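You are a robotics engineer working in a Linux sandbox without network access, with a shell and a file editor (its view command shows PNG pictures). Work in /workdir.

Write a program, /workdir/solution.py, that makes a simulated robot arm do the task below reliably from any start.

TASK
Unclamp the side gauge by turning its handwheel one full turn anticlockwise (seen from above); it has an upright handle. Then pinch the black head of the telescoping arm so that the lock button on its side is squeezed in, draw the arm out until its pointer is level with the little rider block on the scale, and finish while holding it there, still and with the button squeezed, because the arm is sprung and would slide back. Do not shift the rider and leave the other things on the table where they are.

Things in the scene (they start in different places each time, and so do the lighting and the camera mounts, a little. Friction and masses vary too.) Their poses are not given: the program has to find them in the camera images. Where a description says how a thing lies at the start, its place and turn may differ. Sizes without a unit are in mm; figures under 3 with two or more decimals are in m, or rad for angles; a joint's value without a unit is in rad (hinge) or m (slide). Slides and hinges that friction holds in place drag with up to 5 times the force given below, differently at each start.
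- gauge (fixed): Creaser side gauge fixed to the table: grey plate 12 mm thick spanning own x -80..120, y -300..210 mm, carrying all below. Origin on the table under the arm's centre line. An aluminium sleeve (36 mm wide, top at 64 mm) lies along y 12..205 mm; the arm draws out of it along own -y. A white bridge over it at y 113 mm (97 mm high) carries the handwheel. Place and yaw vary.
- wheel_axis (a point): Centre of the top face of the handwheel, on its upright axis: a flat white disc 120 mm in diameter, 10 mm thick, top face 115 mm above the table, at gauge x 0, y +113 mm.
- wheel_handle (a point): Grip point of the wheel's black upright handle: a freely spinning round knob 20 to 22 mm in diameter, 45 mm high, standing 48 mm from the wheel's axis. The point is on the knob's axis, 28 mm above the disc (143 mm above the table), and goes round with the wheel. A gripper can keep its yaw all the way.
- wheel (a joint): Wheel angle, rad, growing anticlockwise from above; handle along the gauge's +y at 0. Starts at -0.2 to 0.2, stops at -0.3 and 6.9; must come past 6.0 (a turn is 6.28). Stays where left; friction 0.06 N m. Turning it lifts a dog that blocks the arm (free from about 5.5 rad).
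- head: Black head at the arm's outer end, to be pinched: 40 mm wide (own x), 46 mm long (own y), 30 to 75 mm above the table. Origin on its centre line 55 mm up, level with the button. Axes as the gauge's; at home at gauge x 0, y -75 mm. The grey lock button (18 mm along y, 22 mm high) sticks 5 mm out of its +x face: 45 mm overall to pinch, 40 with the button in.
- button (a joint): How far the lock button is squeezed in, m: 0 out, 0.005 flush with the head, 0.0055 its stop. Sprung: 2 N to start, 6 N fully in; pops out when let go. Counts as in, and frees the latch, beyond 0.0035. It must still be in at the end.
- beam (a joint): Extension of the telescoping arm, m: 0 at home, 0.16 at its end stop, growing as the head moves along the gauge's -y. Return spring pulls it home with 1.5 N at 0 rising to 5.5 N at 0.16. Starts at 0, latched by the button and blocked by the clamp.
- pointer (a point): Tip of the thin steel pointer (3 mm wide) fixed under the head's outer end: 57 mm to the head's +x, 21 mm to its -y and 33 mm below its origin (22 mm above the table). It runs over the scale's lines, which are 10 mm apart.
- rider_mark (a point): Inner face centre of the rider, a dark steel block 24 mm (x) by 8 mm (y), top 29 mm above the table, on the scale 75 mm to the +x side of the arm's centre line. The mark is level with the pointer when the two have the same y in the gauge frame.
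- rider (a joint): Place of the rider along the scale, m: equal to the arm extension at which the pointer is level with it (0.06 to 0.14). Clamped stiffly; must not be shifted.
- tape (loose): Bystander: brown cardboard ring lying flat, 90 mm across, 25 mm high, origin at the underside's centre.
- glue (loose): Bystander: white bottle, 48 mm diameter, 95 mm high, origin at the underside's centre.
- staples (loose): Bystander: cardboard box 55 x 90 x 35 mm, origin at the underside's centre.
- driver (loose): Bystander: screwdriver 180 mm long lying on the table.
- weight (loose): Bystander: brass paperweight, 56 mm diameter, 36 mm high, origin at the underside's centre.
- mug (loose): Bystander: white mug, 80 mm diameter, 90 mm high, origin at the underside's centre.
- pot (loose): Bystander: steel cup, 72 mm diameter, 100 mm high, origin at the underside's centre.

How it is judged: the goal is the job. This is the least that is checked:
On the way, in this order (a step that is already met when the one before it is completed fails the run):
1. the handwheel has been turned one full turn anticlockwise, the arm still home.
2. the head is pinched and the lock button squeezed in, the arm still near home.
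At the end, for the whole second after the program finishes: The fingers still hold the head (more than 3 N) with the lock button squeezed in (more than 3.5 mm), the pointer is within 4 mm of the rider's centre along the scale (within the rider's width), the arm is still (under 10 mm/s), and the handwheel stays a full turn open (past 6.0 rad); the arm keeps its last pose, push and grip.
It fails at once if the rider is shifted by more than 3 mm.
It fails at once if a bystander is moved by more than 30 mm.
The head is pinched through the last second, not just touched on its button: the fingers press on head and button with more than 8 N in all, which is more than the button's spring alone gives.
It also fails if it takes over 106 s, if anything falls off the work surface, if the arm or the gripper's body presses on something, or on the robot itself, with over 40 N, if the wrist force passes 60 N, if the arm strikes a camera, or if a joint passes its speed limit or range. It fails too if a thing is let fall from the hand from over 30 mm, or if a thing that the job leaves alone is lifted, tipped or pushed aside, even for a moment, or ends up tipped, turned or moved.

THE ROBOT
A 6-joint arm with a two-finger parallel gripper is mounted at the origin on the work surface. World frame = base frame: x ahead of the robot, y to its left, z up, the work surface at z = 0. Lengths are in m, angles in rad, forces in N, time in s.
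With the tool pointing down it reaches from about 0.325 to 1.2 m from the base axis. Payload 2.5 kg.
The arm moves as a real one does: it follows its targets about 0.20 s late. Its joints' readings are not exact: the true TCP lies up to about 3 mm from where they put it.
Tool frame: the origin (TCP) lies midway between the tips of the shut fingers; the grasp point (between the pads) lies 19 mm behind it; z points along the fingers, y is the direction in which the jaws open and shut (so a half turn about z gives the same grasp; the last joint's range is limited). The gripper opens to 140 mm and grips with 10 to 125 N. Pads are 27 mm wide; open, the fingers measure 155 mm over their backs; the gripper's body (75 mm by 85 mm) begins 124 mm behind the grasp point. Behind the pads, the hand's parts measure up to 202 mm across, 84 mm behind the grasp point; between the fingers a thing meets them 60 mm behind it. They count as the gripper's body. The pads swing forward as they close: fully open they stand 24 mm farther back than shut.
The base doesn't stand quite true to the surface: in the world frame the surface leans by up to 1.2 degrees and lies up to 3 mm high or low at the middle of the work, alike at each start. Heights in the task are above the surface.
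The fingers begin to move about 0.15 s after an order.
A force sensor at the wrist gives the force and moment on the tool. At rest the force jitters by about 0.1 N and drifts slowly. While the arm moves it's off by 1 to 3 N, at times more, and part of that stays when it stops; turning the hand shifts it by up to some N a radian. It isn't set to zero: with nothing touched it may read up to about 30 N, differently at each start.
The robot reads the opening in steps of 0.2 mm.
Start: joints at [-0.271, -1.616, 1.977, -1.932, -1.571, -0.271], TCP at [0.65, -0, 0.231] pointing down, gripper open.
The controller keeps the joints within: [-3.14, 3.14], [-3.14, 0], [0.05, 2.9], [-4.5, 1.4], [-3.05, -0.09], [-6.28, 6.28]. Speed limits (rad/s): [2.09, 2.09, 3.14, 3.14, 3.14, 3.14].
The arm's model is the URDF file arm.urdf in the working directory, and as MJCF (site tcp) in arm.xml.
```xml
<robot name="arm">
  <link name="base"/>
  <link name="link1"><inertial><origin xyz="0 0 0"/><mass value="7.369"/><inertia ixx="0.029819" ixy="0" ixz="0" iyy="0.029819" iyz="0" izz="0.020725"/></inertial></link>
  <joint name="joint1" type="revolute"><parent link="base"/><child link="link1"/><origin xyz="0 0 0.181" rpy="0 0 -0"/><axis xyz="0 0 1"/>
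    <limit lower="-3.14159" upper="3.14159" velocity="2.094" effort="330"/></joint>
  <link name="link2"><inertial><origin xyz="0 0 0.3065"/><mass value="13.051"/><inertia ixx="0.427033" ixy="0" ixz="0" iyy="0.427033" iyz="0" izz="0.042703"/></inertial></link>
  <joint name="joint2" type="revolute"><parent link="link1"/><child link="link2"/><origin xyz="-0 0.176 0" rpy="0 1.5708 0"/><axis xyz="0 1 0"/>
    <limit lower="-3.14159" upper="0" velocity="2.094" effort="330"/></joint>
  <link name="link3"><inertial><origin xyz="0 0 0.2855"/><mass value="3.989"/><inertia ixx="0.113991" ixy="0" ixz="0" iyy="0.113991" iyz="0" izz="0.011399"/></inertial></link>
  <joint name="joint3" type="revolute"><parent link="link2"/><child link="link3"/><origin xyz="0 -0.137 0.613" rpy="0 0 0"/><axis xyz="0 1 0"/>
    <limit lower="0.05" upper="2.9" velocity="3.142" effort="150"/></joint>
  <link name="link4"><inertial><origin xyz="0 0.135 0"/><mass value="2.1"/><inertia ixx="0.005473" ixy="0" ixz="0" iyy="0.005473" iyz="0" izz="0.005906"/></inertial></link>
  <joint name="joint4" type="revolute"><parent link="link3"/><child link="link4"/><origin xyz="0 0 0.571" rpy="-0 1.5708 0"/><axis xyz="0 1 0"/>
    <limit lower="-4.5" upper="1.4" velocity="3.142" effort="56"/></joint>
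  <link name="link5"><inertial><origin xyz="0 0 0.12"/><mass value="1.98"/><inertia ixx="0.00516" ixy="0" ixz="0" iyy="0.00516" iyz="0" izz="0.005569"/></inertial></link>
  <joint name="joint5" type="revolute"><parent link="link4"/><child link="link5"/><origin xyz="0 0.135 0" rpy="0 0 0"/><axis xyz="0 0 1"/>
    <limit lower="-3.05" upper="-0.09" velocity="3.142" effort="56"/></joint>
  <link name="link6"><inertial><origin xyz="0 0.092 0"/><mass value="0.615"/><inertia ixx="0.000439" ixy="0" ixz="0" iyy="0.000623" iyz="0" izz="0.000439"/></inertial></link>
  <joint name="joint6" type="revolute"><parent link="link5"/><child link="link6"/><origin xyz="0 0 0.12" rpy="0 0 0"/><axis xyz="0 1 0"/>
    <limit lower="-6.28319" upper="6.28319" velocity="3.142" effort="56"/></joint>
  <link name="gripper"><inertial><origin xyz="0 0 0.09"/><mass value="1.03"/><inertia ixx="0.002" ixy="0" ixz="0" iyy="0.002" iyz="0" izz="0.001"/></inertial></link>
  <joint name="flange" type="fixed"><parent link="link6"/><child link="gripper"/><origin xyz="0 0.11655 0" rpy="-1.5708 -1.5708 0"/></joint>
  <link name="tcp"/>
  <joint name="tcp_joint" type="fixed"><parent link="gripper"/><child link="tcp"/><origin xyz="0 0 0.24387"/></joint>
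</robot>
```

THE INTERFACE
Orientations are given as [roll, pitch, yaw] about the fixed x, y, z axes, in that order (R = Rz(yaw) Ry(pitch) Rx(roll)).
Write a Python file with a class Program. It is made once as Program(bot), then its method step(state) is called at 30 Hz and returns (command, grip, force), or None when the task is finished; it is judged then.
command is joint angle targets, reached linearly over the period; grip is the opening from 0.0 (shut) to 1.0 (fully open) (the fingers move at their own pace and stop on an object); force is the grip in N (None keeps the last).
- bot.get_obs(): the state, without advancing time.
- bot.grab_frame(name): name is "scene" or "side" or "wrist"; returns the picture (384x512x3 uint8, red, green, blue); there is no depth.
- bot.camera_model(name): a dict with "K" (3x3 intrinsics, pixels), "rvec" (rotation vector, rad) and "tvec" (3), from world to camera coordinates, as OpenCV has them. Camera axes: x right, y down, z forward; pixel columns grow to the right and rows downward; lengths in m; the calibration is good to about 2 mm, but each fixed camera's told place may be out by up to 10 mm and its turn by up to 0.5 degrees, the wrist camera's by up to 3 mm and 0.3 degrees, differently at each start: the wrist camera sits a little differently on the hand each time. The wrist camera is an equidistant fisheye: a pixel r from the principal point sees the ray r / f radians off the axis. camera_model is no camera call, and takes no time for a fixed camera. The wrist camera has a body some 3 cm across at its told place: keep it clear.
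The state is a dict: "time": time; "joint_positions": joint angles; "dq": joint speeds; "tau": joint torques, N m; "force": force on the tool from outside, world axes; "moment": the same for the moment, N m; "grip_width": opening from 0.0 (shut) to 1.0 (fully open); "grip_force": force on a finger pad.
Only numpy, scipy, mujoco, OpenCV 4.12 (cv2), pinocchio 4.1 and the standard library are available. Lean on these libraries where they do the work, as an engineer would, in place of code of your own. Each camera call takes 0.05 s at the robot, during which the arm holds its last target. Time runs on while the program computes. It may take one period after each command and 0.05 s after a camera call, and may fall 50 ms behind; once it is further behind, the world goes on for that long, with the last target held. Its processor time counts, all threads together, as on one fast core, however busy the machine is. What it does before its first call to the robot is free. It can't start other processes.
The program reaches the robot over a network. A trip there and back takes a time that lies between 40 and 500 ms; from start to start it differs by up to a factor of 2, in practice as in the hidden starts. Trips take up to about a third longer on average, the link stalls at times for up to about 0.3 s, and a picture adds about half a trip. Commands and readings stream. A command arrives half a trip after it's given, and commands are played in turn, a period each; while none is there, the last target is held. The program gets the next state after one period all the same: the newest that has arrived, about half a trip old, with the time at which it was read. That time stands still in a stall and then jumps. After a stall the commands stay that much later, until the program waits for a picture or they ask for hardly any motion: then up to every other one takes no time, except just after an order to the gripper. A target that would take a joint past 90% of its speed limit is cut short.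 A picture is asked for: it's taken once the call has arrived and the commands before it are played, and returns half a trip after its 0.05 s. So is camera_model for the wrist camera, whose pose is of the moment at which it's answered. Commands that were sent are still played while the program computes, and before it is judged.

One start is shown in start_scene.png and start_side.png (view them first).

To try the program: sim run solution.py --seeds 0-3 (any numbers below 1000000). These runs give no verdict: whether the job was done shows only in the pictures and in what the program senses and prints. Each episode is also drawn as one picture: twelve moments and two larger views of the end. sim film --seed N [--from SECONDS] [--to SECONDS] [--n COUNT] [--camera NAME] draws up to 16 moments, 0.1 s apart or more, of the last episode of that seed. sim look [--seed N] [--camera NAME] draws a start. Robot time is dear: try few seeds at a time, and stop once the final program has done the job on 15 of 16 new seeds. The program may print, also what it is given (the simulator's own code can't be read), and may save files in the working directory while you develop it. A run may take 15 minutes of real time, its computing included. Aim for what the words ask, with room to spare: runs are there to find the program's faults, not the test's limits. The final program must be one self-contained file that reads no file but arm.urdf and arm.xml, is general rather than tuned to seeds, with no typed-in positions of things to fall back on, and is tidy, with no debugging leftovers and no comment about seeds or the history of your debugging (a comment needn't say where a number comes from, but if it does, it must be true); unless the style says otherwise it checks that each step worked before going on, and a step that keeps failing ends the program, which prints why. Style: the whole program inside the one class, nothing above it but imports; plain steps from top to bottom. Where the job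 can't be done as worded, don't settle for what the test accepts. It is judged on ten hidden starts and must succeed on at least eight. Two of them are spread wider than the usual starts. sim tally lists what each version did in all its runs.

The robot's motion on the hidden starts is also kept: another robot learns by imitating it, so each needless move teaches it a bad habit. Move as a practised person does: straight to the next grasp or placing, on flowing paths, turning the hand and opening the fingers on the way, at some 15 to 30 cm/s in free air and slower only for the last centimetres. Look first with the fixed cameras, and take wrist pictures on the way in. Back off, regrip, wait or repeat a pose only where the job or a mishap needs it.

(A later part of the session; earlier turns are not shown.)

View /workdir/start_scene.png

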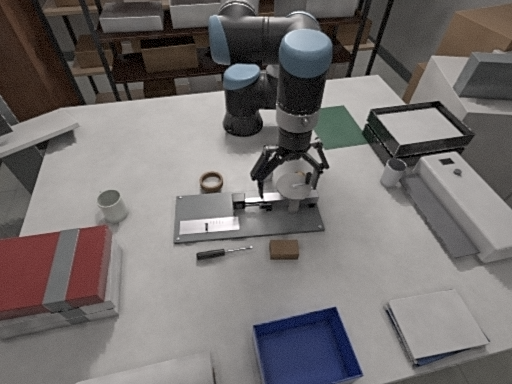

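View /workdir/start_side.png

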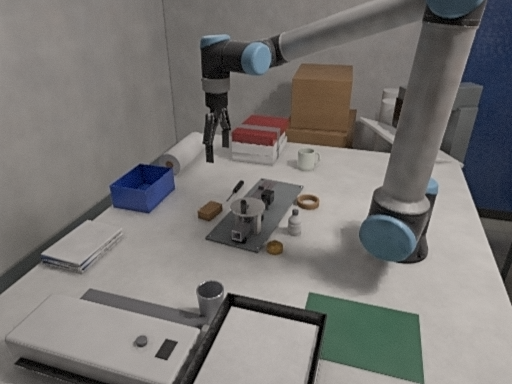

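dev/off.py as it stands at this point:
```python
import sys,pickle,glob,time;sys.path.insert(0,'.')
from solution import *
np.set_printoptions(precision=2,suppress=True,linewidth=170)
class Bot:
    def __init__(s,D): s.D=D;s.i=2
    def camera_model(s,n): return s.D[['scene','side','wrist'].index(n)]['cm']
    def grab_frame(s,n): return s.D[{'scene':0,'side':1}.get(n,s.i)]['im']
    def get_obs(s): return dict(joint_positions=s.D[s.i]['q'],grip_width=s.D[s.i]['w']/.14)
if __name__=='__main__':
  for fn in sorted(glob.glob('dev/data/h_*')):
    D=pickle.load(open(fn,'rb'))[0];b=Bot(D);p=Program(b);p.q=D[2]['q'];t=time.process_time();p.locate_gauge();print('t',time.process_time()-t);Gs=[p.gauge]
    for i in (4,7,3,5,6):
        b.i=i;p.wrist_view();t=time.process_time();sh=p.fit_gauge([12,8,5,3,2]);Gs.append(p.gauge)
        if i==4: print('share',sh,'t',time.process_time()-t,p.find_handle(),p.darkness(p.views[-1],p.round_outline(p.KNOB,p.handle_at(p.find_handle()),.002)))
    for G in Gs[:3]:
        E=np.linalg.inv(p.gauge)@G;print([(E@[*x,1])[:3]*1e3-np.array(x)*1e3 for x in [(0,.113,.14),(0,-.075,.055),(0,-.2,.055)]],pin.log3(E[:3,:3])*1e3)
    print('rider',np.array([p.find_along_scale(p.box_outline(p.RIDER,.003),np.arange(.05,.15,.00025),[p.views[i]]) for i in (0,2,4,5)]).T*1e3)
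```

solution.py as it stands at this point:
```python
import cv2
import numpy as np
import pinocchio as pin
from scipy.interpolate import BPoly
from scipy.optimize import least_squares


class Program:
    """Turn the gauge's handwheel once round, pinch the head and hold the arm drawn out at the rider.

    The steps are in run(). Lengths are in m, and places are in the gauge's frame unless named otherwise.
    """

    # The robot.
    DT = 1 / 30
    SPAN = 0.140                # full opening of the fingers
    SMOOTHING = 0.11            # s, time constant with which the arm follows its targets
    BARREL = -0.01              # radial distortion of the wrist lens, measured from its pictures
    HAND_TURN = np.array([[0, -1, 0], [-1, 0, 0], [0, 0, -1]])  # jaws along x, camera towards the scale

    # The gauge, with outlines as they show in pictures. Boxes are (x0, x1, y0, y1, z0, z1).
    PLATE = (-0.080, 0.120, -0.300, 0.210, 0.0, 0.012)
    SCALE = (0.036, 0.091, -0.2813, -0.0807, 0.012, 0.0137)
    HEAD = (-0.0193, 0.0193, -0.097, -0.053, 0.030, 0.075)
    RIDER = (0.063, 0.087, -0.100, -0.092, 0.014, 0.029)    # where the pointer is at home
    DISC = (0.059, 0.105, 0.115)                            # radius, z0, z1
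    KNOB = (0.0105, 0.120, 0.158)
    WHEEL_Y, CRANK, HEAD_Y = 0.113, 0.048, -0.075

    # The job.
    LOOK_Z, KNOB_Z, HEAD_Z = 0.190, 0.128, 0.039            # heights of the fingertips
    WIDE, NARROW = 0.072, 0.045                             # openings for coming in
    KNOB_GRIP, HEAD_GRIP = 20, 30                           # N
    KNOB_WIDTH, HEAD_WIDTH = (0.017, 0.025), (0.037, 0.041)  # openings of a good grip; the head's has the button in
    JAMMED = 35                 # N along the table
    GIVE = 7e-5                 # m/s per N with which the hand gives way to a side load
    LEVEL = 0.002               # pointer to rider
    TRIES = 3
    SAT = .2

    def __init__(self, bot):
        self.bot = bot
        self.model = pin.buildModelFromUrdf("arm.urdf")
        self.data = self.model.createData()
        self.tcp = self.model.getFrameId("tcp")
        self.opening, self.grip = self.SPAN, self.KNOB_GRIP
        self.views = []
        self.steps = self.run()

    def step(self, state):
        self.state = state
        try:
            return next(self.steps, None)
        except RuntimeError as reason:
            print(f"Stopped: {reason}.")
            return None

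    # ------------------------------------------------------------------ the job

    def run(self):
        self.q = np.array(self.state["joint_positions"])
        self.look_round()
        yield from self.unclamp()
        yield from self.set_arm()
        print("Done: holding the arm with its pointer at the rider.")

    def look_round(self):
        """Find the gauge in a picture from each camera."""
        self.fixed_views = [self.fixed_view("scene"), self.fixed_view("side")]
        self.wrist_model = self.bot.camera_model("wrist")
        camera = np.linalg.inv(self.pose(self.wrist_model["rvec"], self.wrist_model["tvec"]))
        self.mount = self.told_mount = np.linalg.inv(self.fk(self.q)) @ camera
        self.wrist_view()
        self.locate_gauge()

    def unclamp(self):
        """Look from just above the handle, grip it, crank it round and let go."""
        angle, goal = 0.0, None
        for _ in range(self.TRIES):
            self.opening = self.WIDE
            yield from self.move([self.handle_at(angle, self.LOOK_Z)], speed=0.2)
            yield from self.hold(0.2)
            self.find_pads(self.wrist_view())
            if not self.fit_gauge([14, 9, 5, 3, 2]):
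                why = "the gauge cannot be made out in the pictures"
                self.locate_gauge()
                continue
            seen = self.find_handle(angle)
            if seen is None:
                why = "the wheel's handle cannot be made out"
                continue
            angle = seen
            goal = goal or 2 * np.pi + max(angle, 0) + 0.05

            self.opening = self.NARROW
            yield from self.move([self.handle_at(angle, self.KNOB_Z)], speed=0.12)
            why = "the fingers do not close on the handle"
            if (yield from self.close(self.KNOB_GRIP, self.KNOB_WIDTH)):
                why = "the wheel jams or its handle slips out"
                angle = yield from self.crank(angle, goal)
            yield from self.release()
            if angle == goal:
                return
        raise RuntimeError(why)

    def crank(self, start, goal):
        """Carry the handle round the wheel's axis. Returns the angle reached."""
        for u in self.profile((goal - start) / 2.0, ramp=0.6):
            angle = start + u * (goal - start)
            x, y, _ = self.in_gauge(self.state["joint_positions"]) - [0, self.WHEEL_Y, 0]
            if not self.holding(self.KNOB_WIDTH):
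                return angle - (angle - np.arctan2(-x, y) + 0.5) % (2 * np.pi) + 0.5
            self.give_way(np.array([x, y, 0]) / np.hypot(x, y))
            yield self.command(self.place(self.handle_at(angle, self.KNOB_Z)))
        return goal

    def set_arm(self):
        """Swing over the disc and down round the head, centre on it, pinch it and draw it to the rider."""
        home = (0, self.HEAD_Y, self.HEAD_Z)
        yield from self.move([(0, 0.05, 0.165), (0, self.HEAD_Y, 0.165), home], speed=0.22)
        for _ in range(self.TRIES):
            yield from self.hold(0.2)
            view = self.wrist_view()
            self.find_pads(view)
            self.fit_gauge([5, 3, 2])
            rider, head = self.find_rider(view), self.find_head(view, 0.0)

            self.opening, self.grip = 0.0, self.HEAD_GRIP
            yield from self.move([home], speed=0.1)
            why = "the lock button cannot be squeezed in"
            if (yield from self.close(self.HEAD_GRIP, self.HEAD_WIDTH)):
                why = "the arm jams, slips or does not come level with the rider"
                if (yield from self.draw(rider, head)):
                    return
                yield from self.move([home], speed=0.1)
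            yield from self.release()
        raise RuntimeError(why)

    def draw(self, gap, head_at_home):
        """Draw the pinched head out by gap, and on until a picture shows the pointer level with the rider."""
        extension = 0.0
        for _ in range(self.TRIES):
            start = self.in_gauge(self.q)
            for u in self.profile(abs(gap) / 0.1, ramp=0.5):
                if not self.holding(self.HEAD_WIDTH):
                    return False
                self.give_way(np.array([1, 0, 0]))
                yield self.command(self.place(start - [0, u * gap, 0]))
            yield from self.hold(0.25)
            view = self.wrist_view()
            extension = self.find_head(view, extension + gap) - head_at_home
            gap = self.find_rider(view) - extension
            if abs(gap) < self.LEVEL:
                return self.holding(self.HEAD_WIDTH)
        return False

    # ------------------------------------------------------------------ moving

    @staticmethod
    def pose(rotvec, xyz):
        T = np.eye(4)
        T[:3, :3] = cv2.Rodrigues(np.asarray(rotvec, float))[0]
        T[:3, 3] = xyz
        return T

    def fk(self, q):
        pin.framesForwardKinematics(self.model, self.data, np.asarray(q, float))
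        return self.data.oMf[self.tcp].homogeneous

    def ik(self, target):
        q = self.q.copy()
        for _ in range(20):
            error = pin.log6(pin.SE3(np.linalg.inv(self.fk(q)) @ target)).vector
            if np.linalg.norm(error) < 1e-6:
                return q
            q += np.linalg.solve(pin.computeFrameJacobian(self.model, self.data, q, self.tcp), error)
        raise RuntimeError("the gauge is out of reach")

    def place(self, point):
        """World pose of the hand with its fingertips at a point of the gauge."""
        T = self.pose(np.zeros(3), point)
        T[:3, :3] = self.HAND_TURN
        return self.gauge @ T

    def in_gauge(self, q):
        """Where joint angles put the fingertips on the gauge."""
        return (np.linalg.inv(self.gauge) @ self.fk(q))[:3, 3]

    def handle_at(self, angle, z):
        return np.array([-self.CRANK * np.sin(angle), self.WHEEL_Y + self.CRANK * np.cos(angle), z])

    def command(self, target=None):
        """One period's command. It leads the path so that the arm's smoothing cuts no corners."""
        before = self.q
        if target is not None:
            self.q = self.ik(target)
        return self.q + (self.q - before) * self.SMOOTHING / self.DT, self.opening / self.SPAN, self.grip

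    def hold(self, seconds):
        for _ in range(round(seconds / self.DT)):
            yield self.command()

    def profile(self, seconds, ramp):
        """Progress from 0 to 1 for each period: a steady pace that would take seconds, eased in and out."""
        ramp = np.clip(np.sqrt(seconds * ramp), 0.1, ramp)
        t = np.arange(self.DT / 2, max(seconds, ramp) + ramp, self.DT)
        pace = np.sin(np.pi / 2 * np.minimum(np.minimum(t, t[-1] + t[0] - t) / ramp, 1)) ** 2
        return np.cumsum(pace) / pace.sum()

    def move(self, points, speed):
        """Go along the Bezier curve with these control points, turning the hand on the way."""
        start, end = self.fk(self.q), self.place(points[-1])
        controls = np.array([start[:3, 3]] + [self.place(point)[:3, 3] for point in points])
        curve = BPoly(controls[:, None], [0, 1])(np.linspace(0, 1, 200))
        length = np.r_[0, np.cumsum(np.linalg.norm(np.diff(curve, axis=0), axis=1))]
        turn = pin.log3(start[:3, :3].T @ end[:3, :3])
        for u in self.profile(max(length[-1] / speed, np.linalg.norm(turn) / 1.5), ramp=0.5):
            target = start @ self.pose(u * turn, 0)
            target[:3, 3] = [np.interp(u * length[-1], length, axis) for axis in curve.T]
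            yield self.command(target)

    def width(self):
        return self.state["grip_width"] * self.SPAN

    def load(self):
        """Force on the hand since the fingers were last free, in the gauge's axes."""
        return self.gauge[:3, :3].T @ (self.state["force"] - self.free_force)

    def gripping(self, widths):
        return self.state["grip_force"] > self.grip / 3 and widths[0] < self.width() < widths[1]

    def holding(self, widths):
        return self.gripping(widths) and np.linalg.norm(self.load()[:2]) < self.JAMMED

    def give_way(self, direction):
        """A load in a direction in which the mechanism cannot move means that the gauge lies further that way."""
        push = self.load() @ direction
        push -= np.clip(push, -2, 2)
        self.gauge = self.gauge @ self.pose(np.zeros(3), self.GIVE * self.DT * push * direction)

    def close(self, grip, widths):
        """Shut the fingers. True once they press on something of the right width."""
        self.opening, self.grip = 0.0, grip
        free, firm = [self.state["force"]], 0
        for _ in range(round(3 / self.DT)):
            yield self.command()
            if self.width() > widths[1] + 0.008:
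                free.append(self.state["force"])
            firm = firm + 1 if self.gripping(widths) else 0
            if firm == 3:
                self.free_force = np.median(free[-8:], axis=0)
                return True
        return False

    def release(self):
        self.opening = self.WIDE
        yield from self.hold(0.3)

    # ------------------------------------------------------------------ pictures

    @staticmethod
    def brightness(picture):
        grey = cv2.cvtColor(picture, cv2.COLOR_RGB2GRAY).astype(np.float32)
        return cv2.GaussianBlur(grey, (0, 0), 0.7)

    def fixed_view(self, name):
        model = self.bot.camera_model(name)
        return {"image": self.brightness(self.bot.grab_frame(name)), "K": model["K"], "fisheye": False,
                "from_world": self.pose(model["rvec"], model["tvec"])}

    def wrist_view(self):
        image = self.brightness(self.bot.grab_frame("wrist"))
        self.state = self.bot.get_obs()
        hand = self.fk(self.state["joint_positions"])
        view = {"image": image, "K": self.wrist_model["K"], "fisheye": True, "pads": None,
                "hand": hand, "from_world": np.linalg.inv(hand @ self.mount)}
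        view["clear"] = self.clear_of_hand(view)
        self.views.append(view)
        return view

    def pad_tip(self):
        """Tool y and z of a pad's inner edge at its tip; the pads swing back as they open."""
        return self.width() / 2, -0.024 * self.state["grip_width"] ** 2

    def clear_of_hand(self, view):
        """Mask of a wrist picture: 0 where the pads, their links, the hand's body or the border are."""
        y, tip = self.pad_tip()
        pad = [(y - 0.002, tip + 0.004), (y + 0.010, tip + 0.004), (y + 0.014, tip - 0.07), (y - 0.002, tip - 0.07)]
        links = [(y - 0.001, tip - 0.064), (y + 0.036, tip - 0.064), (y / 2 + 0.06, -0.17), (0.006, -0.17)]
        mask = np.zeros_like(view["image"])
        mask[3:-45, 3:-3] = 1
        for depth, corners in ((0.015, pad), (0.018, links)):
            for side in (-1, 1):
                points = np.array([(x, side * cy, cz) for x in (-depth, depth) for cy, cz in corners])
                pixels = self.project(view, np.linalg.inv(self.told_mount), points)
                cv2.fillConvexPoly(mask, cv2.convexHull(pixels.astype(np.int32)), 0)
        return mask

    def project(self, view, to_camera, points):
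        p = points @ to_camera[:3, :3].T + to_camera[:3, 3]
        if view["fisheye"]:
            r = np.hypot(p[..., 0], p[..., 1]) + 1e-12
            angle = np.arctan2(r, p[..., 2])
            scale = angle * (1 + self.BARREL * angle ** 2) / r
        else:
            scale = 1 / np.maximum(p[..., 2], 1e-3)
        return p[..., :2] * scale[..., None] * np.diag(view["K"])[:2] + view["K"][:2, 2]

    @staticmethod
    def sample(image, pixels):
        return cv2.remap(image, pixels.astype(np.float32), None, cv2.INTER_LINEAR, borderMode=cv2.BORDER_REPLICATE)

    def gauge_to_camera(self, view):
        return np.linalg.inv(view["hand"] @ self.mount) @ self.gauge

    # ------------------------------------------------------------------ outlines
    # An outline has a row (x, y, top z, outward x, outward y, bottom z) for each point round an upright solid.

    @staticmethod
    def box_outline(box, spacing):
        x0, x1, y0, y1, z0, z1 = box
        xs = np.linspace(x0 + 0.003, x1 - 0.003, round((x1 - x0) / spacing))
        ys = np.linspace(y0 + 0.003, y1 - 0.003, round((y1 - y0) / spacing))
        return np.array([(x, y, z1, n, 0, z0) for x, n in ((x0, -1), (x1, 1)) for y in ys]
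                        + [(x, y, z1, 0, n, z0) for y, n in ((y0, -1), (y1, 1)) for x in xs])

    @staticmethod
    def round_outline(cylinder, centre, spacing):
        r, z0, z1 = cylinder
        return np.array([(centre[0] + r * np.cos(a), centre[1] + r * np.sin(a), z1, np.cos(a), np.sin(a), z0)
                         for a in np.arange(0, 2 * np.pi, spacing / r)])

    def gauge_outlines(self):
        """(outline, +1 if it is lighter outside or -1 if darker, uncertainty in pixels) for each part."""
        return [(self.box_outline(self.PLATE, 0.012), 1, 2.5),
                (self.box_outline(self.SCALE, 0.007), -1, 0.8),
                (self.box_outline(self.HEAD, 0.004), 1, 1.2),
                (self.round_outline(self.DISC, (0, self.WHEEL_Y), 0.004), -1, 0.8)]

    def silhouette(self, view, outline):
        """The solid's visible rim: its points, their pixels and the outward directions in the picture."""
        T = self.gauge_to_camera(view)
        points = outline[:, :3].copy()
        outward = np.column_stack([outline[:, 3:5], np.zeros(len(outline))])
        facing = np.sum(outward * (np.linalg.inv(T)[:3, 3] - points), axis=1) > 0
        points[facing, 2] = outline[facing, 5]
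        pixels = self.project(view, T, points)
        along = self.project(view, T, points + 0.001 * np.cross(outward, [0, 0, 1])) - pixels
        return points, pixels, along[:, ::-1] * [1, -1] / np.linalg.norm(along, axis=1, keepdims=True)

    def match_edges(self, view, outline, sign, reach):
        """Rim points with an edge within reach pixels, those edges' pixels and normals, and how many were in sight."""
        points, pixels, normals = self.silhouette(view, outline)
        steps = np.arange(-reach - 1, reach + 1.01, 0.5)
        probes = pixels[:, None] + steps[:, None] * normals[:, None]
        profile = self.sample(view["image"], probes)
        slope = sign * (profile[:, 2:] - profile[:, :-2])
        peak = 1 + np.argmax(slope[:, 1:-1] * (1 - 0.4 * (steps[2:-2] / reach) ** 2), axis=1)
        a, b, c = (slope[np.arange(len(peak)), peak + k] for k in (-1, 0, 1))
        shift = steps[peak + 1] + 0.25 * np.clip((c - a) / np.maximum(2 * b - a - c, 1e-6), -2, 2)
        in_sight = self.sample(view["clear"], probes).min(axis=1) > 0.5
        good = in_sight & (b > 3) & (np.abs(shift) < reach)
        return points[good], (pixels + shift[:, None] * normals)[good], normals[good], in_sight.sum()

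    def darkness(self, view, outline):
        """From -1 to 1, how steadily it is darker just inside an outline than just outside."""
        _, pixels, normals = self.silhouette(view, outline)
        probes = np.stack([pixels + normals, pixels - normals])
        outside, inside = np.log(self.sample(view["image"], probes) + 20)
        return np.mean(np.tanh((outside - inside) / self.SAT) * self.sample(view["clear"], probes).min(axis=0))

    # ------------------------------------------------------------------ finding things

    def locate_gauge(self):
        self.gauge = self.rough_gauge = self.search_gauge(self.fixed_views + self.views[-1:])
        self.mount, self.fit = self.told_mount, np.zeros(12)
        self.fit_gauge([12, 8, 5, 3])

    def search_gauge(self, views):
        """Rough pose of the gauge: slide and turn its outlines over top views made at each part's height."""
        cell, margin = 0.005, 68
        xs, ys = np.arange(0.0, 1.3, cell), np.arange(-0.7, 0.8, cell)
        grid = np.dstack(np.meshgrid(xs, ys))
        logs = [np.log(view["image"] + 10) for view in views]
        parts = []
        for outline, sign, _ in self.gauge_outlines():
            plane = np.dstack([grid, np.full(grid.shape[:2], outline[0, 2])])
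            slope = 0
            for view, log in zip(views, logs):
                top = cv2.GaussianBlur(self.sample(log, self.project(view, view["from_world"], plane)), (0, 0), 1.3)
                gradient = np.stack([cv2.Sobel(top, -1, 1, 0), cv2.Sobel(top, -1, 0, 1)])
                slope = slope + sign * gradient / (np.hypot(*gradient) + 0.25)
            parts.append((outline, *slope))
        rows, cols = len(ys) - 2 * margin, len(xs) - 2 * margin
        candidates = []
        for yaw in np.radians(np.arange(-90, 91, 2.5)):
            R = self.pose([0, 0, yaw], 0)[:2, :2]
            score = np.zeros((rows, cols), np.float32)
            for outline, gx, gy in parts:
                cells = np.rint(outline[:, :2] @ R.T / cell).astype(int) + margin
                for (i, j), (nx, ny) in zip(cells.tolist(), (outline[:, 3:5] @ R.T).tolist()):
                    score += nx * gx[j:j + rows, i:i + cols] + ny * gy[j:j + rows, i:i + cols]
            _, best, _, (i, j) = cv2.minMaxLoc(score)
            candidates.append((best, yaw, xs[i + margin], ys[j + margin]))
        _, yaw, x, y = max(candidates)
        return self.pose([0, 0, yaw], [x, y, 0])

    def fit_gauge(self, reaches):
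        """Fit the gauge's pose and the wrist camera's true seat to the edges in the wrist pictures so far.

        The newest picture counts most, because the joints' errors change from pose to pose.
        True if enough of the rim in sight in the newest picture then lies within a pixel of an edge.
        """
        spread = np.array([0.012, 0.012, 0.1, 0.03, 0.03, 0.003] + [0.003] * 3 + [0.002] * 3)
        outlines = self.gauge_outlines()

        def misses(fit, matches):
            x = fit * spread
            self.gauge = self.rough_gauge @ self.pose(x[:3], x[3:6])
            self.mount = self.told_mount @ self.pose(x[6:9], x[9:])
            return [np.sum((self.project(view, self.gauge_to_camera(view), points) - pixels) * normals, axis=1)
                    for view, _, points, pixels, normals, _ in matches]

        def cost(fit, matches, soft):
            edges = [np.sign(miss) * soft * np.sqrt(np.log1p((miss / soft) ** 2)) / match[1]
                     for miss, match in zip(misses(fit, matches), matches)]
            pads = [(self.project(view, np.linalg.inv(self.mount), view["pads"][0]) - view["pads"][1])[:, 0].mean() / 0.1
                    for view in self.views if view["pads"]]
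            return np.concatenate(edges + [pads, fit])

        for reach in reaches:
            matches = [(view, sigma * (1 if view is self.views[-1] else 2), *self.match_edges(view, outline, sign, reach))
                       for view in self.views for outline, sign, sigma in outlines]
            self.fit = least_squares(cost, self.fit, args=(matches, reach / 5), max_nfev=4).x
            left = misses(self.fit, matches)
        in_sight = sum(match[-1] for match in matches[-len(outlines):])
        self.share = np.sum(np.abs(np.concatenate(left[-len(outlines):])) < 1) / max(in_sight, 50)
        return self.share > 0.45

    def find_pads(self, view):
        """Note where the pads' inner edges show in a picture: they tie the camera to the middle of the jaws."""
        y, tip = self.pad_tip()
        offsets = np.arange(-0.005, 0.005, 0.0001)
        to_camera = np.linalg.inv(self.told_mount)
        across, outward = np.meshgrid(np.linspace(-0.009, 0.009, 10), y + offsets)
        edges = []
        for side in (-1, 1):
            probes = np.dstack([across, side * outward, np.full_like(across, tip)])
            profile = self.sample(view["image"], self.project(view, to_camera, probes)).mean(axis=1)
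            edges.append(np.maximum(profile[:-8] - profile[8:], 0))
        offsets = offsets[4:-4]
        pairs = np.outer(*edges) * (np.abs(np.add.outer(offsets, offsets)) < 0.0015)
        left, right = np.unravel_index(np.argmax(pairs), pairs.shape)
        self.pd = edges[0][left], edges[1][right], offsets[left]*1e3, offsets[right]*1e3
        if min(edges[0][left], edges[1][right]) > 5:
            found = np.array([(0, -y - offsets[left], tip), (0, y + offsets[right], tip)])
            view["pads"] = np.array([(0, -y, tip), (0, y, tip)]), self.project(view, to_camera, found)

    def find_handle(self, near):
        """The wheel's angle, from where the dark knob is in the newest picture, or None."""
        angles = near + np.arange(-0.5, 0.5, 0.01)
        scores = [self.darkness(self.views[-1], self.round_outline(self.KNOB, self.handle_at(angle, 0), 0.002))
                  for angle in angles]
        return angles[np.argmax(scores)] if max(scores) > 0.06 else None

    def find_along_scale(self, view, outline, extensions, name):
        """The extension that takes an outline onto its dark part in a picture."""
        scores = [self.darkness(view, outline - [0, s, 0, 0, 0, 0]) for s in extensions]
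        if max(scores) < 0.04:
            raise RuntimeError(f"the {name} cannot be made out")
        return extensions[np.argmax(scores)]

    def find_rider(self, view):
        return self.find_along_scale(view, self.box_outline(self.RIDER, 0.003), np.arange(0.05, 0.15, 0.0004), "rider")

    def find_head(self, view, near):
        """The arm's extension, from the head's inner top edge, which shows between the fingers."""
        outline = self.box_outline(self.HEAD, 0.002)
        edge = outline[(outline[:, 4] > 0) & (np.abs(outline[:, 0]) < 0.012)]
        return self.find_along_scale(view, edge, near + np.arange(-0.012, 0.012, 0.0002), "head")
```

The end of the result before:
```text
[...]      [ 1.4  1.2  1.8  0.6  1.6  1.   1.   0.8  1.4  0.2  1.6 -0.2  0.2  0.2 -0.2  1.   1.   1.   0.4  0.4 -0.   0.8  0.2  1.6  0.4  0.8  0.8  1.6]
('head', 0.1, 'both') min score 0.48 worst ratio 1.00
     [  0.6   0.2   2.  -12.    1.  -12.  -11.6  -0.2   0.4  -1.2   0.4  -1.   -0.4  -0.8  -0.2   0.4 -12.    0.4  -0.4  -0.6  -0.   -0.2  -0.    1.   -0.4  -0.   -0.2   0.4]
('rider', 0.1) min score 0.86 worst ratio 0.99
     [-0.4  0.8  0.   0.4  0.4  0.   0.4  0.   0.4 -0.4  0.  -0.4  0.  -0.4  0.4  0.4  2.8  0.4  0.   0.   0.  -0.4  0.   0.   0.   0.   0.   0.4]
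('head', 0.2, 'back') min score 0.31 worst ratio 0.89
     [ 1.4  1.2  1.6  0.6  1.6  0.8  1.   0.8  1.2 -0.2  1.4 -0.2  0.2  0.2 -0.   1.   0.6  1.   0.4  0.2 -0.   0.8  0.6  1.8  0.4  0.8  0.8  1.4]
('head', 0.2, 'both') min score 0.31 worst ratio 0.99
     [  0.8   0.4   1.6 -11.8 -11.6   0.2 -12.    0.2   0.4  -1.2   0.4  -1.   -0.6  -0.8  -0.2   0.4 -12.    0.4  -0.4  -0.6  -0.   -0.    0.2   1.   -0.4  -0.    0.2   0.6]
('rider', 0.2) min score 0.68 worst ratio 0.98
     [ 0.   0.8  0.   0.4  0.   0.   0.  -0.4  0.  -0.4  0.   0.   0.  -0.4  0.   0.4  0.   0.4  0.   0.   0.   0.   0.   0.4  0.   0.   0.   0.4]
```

```bash
cd /workdir; cat > dev/mg2.py <<'E'
import sys;sys.path.insert(0,'dev')
from off import *
def mg(xs,sc,w):
    sc=np.array(sc);i=sc.argmax();return [xs[i],sc[i],sc[abs(xs-xs[i])>w].max()]
res={}
for fn in sorted(glob.glob('dev/data/r_*'))[-int(sys.argv[1]):]:
    D,L=pickle.load(open(fn,'rb'))[:2];b=Bot(D);p=Program(b);p.q=D[2]['q'];p.look_round()
    b.i=3;v=p.wrist_view();p.find_pads(v);p.fit_gauge([14,9,5,3,2])
    b.i=4;v2=p.wrist_view()
    if D[4]['w']>.06: p.find_pads(v2)
    p.fit_gauge([5,3,2]);b.i=5;v3=p.wrist_view();p.SAT=3;r0=p.find_rider(v2);S=np.arange(50,150,.4)
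    for sat in (.4,3):
      p.SAT=sat
      for nm,B in (('full',p.RIDER),('inset',np.array(p.RIDER)+[0,0,.0003,-.0003,.001,0])):
       for vv in (v2,v3): res.setdefault(('rider',sat,nm),[]).append(np.array(mg(S,[p.darkness(vv,p.box_outline(B,.003)-[0,x/1e3,0,0,0,0]) for x in S],2.5))-[r0*1e3,0,0])
    def top(v,y0,half):
        X,Y=np.meshgrid(np.arange(-.017,.017,.0005),y0+np.arange(-half,half,.0002))
        return cv2.Sobel(np.log(p.sample(v['image'],p.project(v,p.gauge_to_camera(v),np.dstack([X,Y,X*0+.075])))+20),-1,0,1)
    c=cv2.matchTemplate(top(v3,-.075-r0,.042),top(v2,-.075,.030),cv2.TM_CCOEFF_NORMED)[:,0]
    res.setdefault('slip',[]).append(mg(np.arange(len(c))*.2-12,c,2))
for k,r in res.items():
    r=np.array(r);print(k,'min score %.2f worst ratio %.2f'%(r[:,1].min(),(r[:,2]/r[:,1]).max()));print('    ',r[:,0]);print('    ',r[:,2]/r[:,1])
E
python dev/mg2.py 14
```

```text
('rider', 0.4, 'full') min score 0.43 worst ratio 0.93
     [ 0.   1.2  0.   0.8  0.4  0.8  0.   0.   0.   0.4  0.   0.4  0.   0.   0.   0.4  0.   0.8  0.   0.4  0.   0.  -0.4  0.   0.   0.   0.   0.4]
     [0.51 0.43 0.67 0.38 0.37 0.58 0.25 0.45 0.61 0.77 0.49 0.43 0.39 0.71 0.52 0.44 0.93 0.46 0.62 0.71 0.62 0.53 0.44 0.37 0.65 0.87 0.49 0.26]
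('rider', 0.4, 'inset') min score 0.43 worst ratio 0.97
     [ 0.   1.2  0.4  1.2  0.   0.8  0.   0.   0.4  0.8  0.   0.8  0.   0.   0.   0.8  0.   1.2  0.4  0.4  0.   0.4 -0.4  0.   0.   0.   0.   0.4]
     [0.56 0.39 0.38 0.37 0.38 0.51 0.31 0.48 0.51 0.72 0.52 0.4  0.32 0.78 0.55 0.37 0.97 0.34 0.59 0.62 0.53 0.47 0.5  0.22 0.51 0.73 0.57 0.2 ]
('rider', 3, 'full') min score 0.06 worst ratio 0.90
     [0.  1.2 0.  1.2 0.  0.8 0.  0.  0.  0.4 0.  0.8 0.  0.4 0.  0.8 0.  1.2 0.  0.4 0.  0.  0.  0.  0.  0.  0.  0.4]
     [0.43 0.36 0.6  0.34 0.31 0.52 0.18 0.42 0.49 0.69 0.47 0.38 0.34 0.65 0.48 0.4  0.9  0.34 0.52 0.65 0.58 0.48 0.42 0.32 0.52 0.87 0.45 0.22]
('rider', 3, 'inset') min score 0.06 worst ratio 0.95
     [ 0.4  1.2  0.   0.8  0.4  0.4  0.   0.   0.4  0.8  0.   0.8  0.   0.   0.   0.8  0.   1.2  0.4  0.4  0.   0.4 -0.4  0.   0.   0.4  0.   0.4]
     [0.5  0.32 0.42 0.27 0.31 0.46 0.2  0.42 0.42 0.65 0.49 0.34 0.26 0.71 0.51 0.34 0.95 0.24 0.49 0.55 0.48 0.42 0.46 0.19 0.4  0.74 0.55 0.16]
slip min score 0.70 worst ratio 0.27
     [ 0.2  0.6  0.2  0.2  0.6  1.   0.  -0.4 -0.2 -0.2 -0.2 -0.2 -0.2 -0.4]
     [0.12 0.06 0.18 0.16 0.15 0.09 0.23 0.04 0.2  0.24 0.08 0.27 0.16 0.18]
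```

```bash
cd /workdir; cat > dev/rid2.py <<'E'
import sys;sys.path.insert(0,'dev')
from off import *
rows=[]
for fn in sorted(glob.glob('dev/data/r_*'))[-int(sys.argv[1]):]:
    D,L=pickle.load(open(fn,'rb'))[:2];b=Bot(D);p=Program(b);p.q=D[2]['q'];p.look_round();p.SAT=3
    b.i=3;v=p.wrist_view();p.find_pads(v);p.fit_gauge([14,9,5,3,2])
    b.i=4;v2=p.wrist_view();p.fit_gauge([4,2]);r0=p.find_rider(v2)
    b.i=len(D)-1;v3=p.wrist_view();o=[]
    for v,i,s,z in ((p.views[0],2,r0,.029),(v2,4,r0,.029),(v3,-1,r0,.029)):
        X,Y=np.meshgrid(np.arange(.1,.045,-.0002),-.096-s+np.arange(-.018,.018,.0002))
        im=cv2.remap(D[i]['im'],p.project(v,p.gauge_to_camera(v),np.dstack([X,Y,X*0+z])).astype('f4'),None,cv2.INTER_CUBIC)
        for y in (70,110): im[y,::6]=(255,0,0)
        o.append(im)
    rows.append(np.hstack(o))
n=len(rows)//2
cv2.imwrite('dev/o.png',np.hstack([np.vstack(rows[:n]),np.vstack(rows[n:])])[...,::-1])
E
python dev/rid2.py 14
```

View /workdir/dev/o.png

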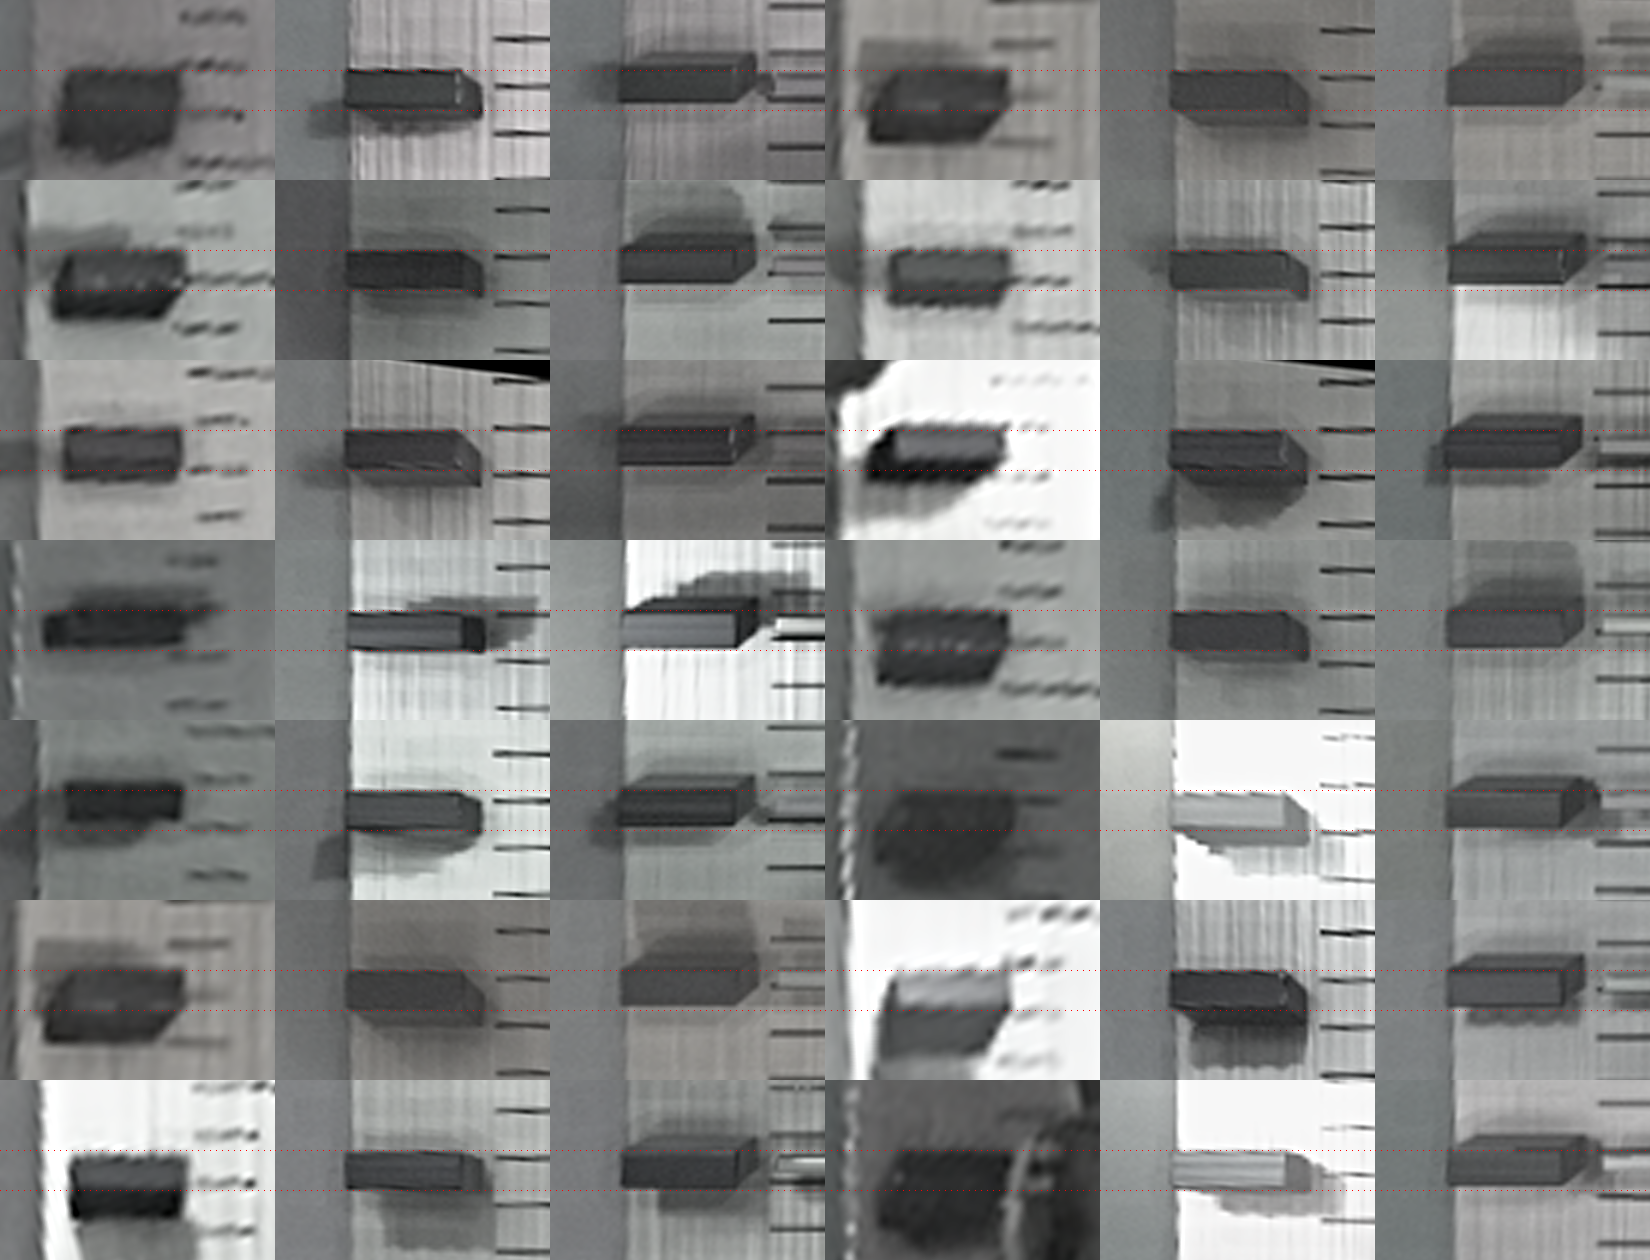

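```bash
cd /workdir; python - <<'E'
s=open('solution.py').read()
def rep(a,b):
    global s
    assert s.count(a)==1,a
    s=s.replace(a,b)
def between(a,b,new):
    global s
    i=s.index(a);j=s.index(b,i) if b else len(s);s=s[:i]+new+s[j:]
rep("    SAT = .2\n","")
rep("np.tanh((outside - inside) / self.SAT)","(outside - inside)")
rep('"""From -1 to 1, how steadily it is darker just inside an outline than just outside."""','"""How much darker it is just inside an outline than just outside, as a log ratio."""')
rep("        self.pd = edges[0][left], edges[1][right], offsets[left]*1e3, offsets[right]*1e3\n","")
rep("    KNOB = (0.0105, 0.120, 0.158)\n","    KNOB = (0.010, 0.156, 0.156)                            # the rim of its cap\n")
rep('''        self.share = np.sum(np.abs(np.concatenate(left[-len(outlines):])) < 1) / max(in_sight, 50)
        return self.share > 0.45''','''        return np.sum(np.abs(np.concatenate(left[-len(outlines):])) < 1) > 0.45 * max(in_sight, 50)''')
between("    def find_along_scale",None,'''    def find_rider(self):
        """The extension at which the pointer is level with the rider, or None.

        All wrist pictures vote, because a shadow or glare seldom misleads from two directions.
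        """
        outline = self.box_outline(self.RIDER, 0.003)
        extensions = np.arange(0.055, 0.145, 0.0005)
        scores = [sum(self.darkness(view, outline - [0, s, 0, 0, 0, 0]) for view in self.views) for s in extensions]
        return extensions[np.argmax(scores)] if max(scores) > 0.1 else None

    def find_extension(self, home_view, near):
        """The arm's extension in the newest picture, by matching the head as it looked at home, or None."""
        pixel, length, play = 0.0002, 0.030, 0.012

        def edges(view, y, half):
            xs, ys = np.meshgrid(np.arange(-0.017, 0.017, 0.0005), y + np.arange(-half, half, pixel))
            top = np.dstack([xs, ys, np.full_like(xs, self.HEAD[5])])
            patch = self.sample(view["image"], self.project(view, self.gauge_to_camera(view), top))
            return cv2.Sobel(np.log(patch + 20), -1, 0, 1)

        match = cv2.matchTemplate(edges(self.views[-1], self.HEAD_Y - near, length + play),
                                  edges(home_view, self.HEAD_Y, length), cv2.TM_CCOEFF_NORMED)
        return near + play - np.argmax(match) * pixel if match.max() > 0.35 else None
''')
between("    def set_arm","    # ------------------------------------------------------------------ moving",'''    def set_arm(self):
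        """Swing over the disc and down round the head, centre on it, pinch it and draw it to the rider."""
        home = (0, self.HEAD_Y, self.HEAD_Z)
        yield from self.move([(0, 0.05, 0.165), (0, self.HEAD_Y, 0.165), home], speed=0.22)
        for _ in range(self.TRIES):
            yield from self.hold(0.2)
            home_view = self.wrist_view()
            self.find_pads(home_view)
            self.fit_gauge([5, 3, 2])
            rider = self.find_rider()
            if rider is None:
                why = "the rider cannot be made out"
                continue

            self.opening, self.grip = 0.0, self.HEAD_GRIP
            yield from self.move([home], speed=0.1)
            why = "the lock button cannot be squeezed in"
            if (yield from self.await_grip(self.HEAD_WIDTH)):
                why = "the arm jams, slips or is not seen level with the rider"
                if (yield from self.draw(rider, home_view)):
                    return
                yield from self.move([home], speed=0.1)
            yield from self.release()
        raise RuntimeError(why)

    def draw(self, rider, home_view):
        """Draw the pinched head out. True once a picture shows the pointer level with the rider."""
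        extension = 0.0
        for _ in range(self.TRIES):
            start, gap = self.in_gauge(self.q), rider - extension
            for u in self.profile(abs(gap) / 0.1, ramp=0.5):
                if not self.holding(self.HEAD_WIDTH):
                    return False
                self.give_way(np.array([1, 0, 0]))
                yield self.command(self.place(start - [0, u * gap, 0]))
            yield from self.hold(0.25)
            self.wrist_view()
            extension, rider = self.find_extension(home_view, rider), self.find_rider()
            if extension is None or rider is None:
                return False
            if abs(rider - extension) < self.LEVEL:
                print(f"Rider at {rider * 1000:.1f} mm, arm drawn out {extension * 1000:.1f} mm.")
                return self.holding(self.HEAD_WIDTH)
        return False

''')
rep('''            why = "the fingers do not close on the handle"
            if (yield from self.close(self.KNOB_GRIP, self.KNOB_WIDTH)):''','''            self.opening, self.grip = 0.0, self.KNOB_GRIP
            why = "the fingers do not close on the handle"
            if (yield from self.await_grip(self.KNOB_WIDTH)):''')
rep('''    def close(self, grip, widths):
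        """Shut the fingers. True once they press on something of the right width."""
        self.opening, self.grip = 0.0, grip
''','''    def await_grip(self, widths):
        """Wait while the fingers shut. True once they press on something of the right width."""
''')
rep("if max(scores) > 0.06 else None","if max(scores) > 0.07 else None")
open('solution.py','w').write(s)
E
cat > dev/ev2.py <<'E'
import sys;sys.path.insert(0,'dev')
from off import *
import copy
def mg(xs,sc,w):
    sc=np.array(sc);i=sc.argmax();return np.array([xs[i],sc[i],sc[abs(xs-xs[i])>w].max()/sc[i]])
for fn in sorted(glob.glob('dev/data/r_*'))[-int(sys.argv[1]):]:
    D,L=pickle.load(open(fn,'rb'))[:2];b=Bot(D);p=Program(b);p.q=D[2]['q'];p.look_round()
    b.i=3;v=p.wrist_view();p.find_pads(v);ok=p.fit_gauge([14,9,5,3,2]);G1=p.gauge
    A=np.arange(-.5,.5,.01);k=mg(A,[p.darkness(v,p.round_outline(p.KNOB,p.handle_at(a,0),.002)) for a in A],.08)
    b.i=4;v2=p.wrist_view()
    if D[4]['w']>.06: p.find_pads(v2)
    ok2=p.fit_gauge([5,3,2]);S=np.arange(55,145,.5);R=p.box_outline(p.RIDER,.003)
    rd=lambda:mg(S,[sum(p.darkness(v,R-[0,x/1e3,0,0,0,0]) for v in p.views) for x in S],2.5)
    r0=rd();b.i=5;p.wrist_view();r1=rd();ex=p.find_extension(v2,r0[0]/1e3)
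    st=[]
    if len(sys.argv)>2:
      for sl in (np.s_[:,:210],np.s_[:,290:],np.s_[:190],np.s_[150:]):
        E=copy.deepcopy(D);E[2]['im'][sl]=140;b=Bot(E);q=Program(b);q.q=D[2]['q'];q.look_round();e=lambda:np.linalg.norm(((q.gauge-G1)@[0,.113,.14,1]))*1e3;e0=e()
        b.i=3;q.find_pads(q.wrist_view());o=q.fit_gauge([14,9,5,3,2]);st.append('%.0f>%.1f%s'%(e0,e(),'' if o else '!'))
    print(fn[-8:-4],ok,ok2,v['pads'] is not None,'knob',k,'rider',r0,r1,'ext %.1f'%(ex*1e3),*st)
E
python dev/ev2.py 14 s
```

```text
1976 True True True knob [0.17 0.32 0.25] rider [105.5    0.79   0.44] [106.     1.01   0.5 ] ext 105.3 3>0.1 2>0.4 3>0.2 136>124.1!
6079 True True True knob [0.01 0.38 0.23] rider [94.5   0.73  0.75] [95.5   1.06  0.42] ext 93.7 2>0.3 4>0.2 4>0.0 12>2.9
3339 True True True knob [-0.03  0.33  0.36] rider [130.     0.81   0.46] [130.     1.06   0.43] ext 129.4 2>0.2 6>0.2 3>0.3 1>0.4
7128 True True True knob [-0.18  0.43  0.28] rider [75.5   0.78  0.4 ] [75.5   1.15  0.38] ext 75.1 2>0.3 2>0.0 2>0.0 4>0.9
2820 True True True knob [-0.15  0.36  0.21] rider [85.5   0.73  0.52] [86.    1.05  0.52] ext 85.1 4>0.6 10>0.2 10>0.4 4>0.3
6387 True True True knob [0.   0.35 0.19] rider [123.5    0.65   0.58] [123.5    0.87   0.53] ext 122.1 3>0.9 46>47.6! 3>0.2 48>49.6!
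3786 True True True knob [0.11 0.4  0.09] rider [75.5   0.9   0.48] [75.5   1.12  0.49] ext 75.7 12>0.2 1>0.3 1>0.5 2>0.2
9946 True True True knob [0.   0.35 0.19] rider [123.5    0.65   0.55] [123.5    0.84   0.52] ext 123.5 3>0.9 46>47.6! 3>0.2 48>49.6!
2684 True True True knob [0.16 0.38 0.36] rider [107.     0.68   0.69] [107.5    0.98   0.42] ext 107.0 2>0.2 7>0.1 3>0.5 4>0.2
1716 True True True knob [-0.17  0.34  0.25] rider [131.     0.77   0.69] [131.     1.08   0.56] ext 130.6 4>0.4 5>0.1 6>0.1 22>25.9!
4539 True True True knob [0.09 0.5  0.1 ] rider [104.     0.8    0.61] [104.     1.02   0.58] ext 104.2 1>0.1 4>0.4 4>0.0 7>1.1
1245 True True False knob [0.19 0.26 0.28] rider [120.5    0.46   0.5 ] [120.5    0.71   0.41] ext 121.1 2>0.1 1>0.4 1>0.1 11>0.6
6088 True True True knob [0.07 0.2  0.18] rider [123.5    0.74   0.77] [123.5    0.98   0.61] ext 123.9 6>0.2 5>0.5 4>0.0 20>1.4
7218 True True False knob [-0.15  0.35  0.22] rider [79.5   0.21  0.45] [79.5   0.48  0.32] ext 79.5 4>0.1 4>0.2 5>0.0 30>35.6!
```

```bash
cd /workdir; cat > dev/co.py <<'E'
import sys;sys.path.insert(0,'dev')
from off import *
def search(self,views,tol=0,sig=1.3,eps=.25,wts=(1,1,1,1),mask=True):
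        cell, margin = 0.005, 68
        xs, ys = np.arange(0.0, 1.3, cell), np.arange(-0.7, 0.8, cell)
        grid = np.dstack(np.meshgrid(xs, ys))
        out=[]
        for view in views:
          log=np.log(view['image']+10);parts=[]
          for outline, sign, _ in self.gauge_outlines():
            plane = np.dstack([grid, np.full(grid.shape[:2], outline[0, 2])]);px=self.project(view, view["from_world"], plane)
            top = cv2.GaussianBlur(self.sample(log, px), (0, 0), sig)
            gradient = np.stack([cv2.Sobel(top, -1, 1, 0), cv2.Sobel(top, -1, 0, 1)])
            slope = sign * gradient / (np.hypot(*gradient) + eps)
            if mask and 'clear' in view: slope=slope*self.sample(view['clear'],px)
            parts.append((outline, *slope))
          rows, cols = len(ys) - 2 * margin, len(xs) - 2 * margin;S=[]
          for yaw in np.radians(np.arange(-90, 91, 2.5)):
            R = self.pose([0, 0, yaw], 0)[:2, :2];s=[]
            for outline, gx, gy in parts:
                score = np.zeros((rows, cols), np.float32)
                cells = np.rint(outline[:, :2] @ R.T / cell).astype(int) + margin
                for (i, j), (nx, ny) in zip(cells.tolist(), (outline[:, 3:5] @ R.T).tolist()):
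                    score += nx * gx[j:j + rows, i:i + cols] + ny * gy[j:j + rows, i:i + cols]
                s.append(score)
            S.append(s)
          out.append(S)
        return np.array(out),xs[margin:-margin],ys[margin:-margin]
from scipy.ndimage import maximum_filter
for fn in sorted(glob.glob('dev/data/r_*'))[-int(sys.argv[1]):]:
    D,L=pickle.load(open(fn,'rb'))[:2];b=Bot(D);p=Program(b);p.q=D[2]['q'];p.look_round();G=L[-1][4];yaw=np.degrees(np.arctan2(G[1,0],G[0,0]))
    S,xs,ys=search(p,p.fixed_views+p.views)
    A,Y,X=np.meshgrid(np.arange(-90,91,2.5),ys,xs,indexing='ij');d=np.hypot(X-G[0,3],Y-G[1,3]);near=(d<.028)&(abs(A-yaw)<7)
    def r(s): i=s.argmax();return '%.0f/%.0f(%2.0f)'%(s[near].max(),s[~near].max(),d.flat[i]*1e3)
    V=S.sum(2);M=[maximum_filter(V[0],(1,3,3)),maximum_filter(V[1],(1,5,5)),V[2]]
    print(fn[-8:-4],*[r(v) for v in V],'| fixed',r(V[0]+V[1]),'all',r(V.sum(0)),'| tol fixed',r(M[0]+M[1]),'all',r(sum(M)))
E
python dev/co.py 14
```

```text
1976 134/101( 6) 79/94(78) 131/87( 6) | fixed 139/167(85) all 253/198( 6) | tol fixed 182/171( 4) all 303/233( 6)
6079 172/112(10) 129/106(16) 171/91( 6) | fixed 246/182( 5) all 404/245( 6) | tol fixed 289/216( 1) all 460/292( 6)
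3339 135/90( 9) 82/91( 7) 129/83( 5) | fixed 170/134( 9) all 297/182( 9) | tol fixed 217/145( 4) all 344/204( 4)
7128 165/103( 1) 115/116(43) 113/81( 5) | fixed 237/183( 4) all 343/237( 4) | tol fixed 275/203( 6) all 383/260( 7)
2820 144/136(28) 157/105( 7) 148/92( 4) | fixed 178/142( 9) all 301/186( 4) | tol fixed 256/203(17) all 390/288(10)
6387 159/105( 5) 89/158(50) 122/79( 8) | fixed 186/232(50) all 300/277( 6) | tol fixed 240/259(61) all 321/315(16)
3786 169/107(11) 90/95(32) 166/90( 2) | fixed 210/142(11) all 353/221( 6) | tol fixed 246/184( 6) all 404/239( 6)
9946 159/105( 4) 89/158(49) 122/79( 7) | fixed 186/232(49) all 300/277( 5) | tol fixed 240/259(61) all 321/315(15)
2684 137/94(15) 99/123(33) 142/89( 4) | fixed 141/137(11) all 271/200( 9) | tol fixed 220/180(17) all 338/269( 8)
1716 172/134(16) 87/88(42) 113/88( 8) | fixed 226/168(15) all 334/241(12) | tol fixed 255/208( 5) all 368/278( 8)
4539 166/102( 6) 121/108(16) 147/84( 6) | fixed 223/187( 2) all 362/247( 3) | tol fixed 287/192( 2) all 411/254( 3)
1245 156/92( 7) 149/116(13) 97/73( 2) | fixed 297/199( 8) all 380/235( 3) | tol fixed 304/232( 5) all 399/265( 2)
6088 170/122(16) 122/97(10) 149/86( 3) | fixed 284/187(10) all 392/223(10) | tol fixed 292/246(10) all 428/258( 5)
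7218 178/124( 4) 113/132( 4) 106/92( 4) | fixed 198/210( 4) all 276/259( 4) | tol fixed 275/218(11) all 373/284( 6)
```

```bash
cd /workdir; sed -i '$d' dev/co.py; cat >> dev/co.py <<'E'
    W=lambda w:np.tensordot(S,np.array(w,'f4'),([2],[0]));o=[]
    for w in ((1,1,1,1),(.6,1,1,1.5)):
        V=W(w);o+=['|',r(V[0]+V[2]),r(V[0]+V[2]+.3*V[1]),r(maximum_filter(V[0],(1,3,3))+V[2])]
    print(fn[-8:-4],*o)
E
python dev/co.py 14
```

```text
1976 | 248/159( 6) 250/162( 6) 265/162( 6) | 253/180( 6) 255/178( 6) 261/183( 6)
6079 | 337/201( 8) 356/208( 8) 340/217( 6) | 330/196( 8) 348/209( 8) 334/206( 8)
3339 | 261/161( 9) 272/167( 9) 265/166( 5) | 240/169( 9) 249/155( 9) 246/176( 5)
7128 | 276/167( 1) 296/175( 1) 279/174( 5) | 268/164( 1) 286/189( 1) 268/164( 1)
2820 | 208/168(15) 222/164( 6) 247/194(10) | 200/162(13) 217/154( 6) 236/182(10)
6387 | 276/160( 6) 283/185( 6) 280/163( 8) | 273/181( 6) 274/195( 6) 277/182( 8)
3786 | 299/165( 6) 315/171( 6) 321/182( 6) | 322/197( 6) 342/210( 6) 340/214( 6)
9946 | 276/160( 5) 283/185( 5) 280/163( 7) | 273/181( 5) 274/195( 5) 277/182( 7)
2684 | 267/163( 9) 268/164( 9) 279/180( 4) | 255/174(11) 260/177( 4) 271/182( 4)
1716 | 281/212(12) 297/220(12) 285/231(12) | 266/206(14) 277/213(14) 273/225(12)
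4539 | 305/165( 6) 320/187( 3) 305/169( 6) | 308/186( 3) 329/209( 3) 308/189( 3)
1245 | 249/161( 3) 288/180( 3) 252/163( 2) | 239/180( 6) 278/204( 3) 245/183( 2)
6088 | 273/155(10) 309/174(10) 305/167( 5) | 292/201(10) 326/221(10) 328/213( 5)
7218 | 284/188( 4) 282/201( 4) 284/190( 4) | 284/216( 4) 284/225( 4) 285/224( 4)
```

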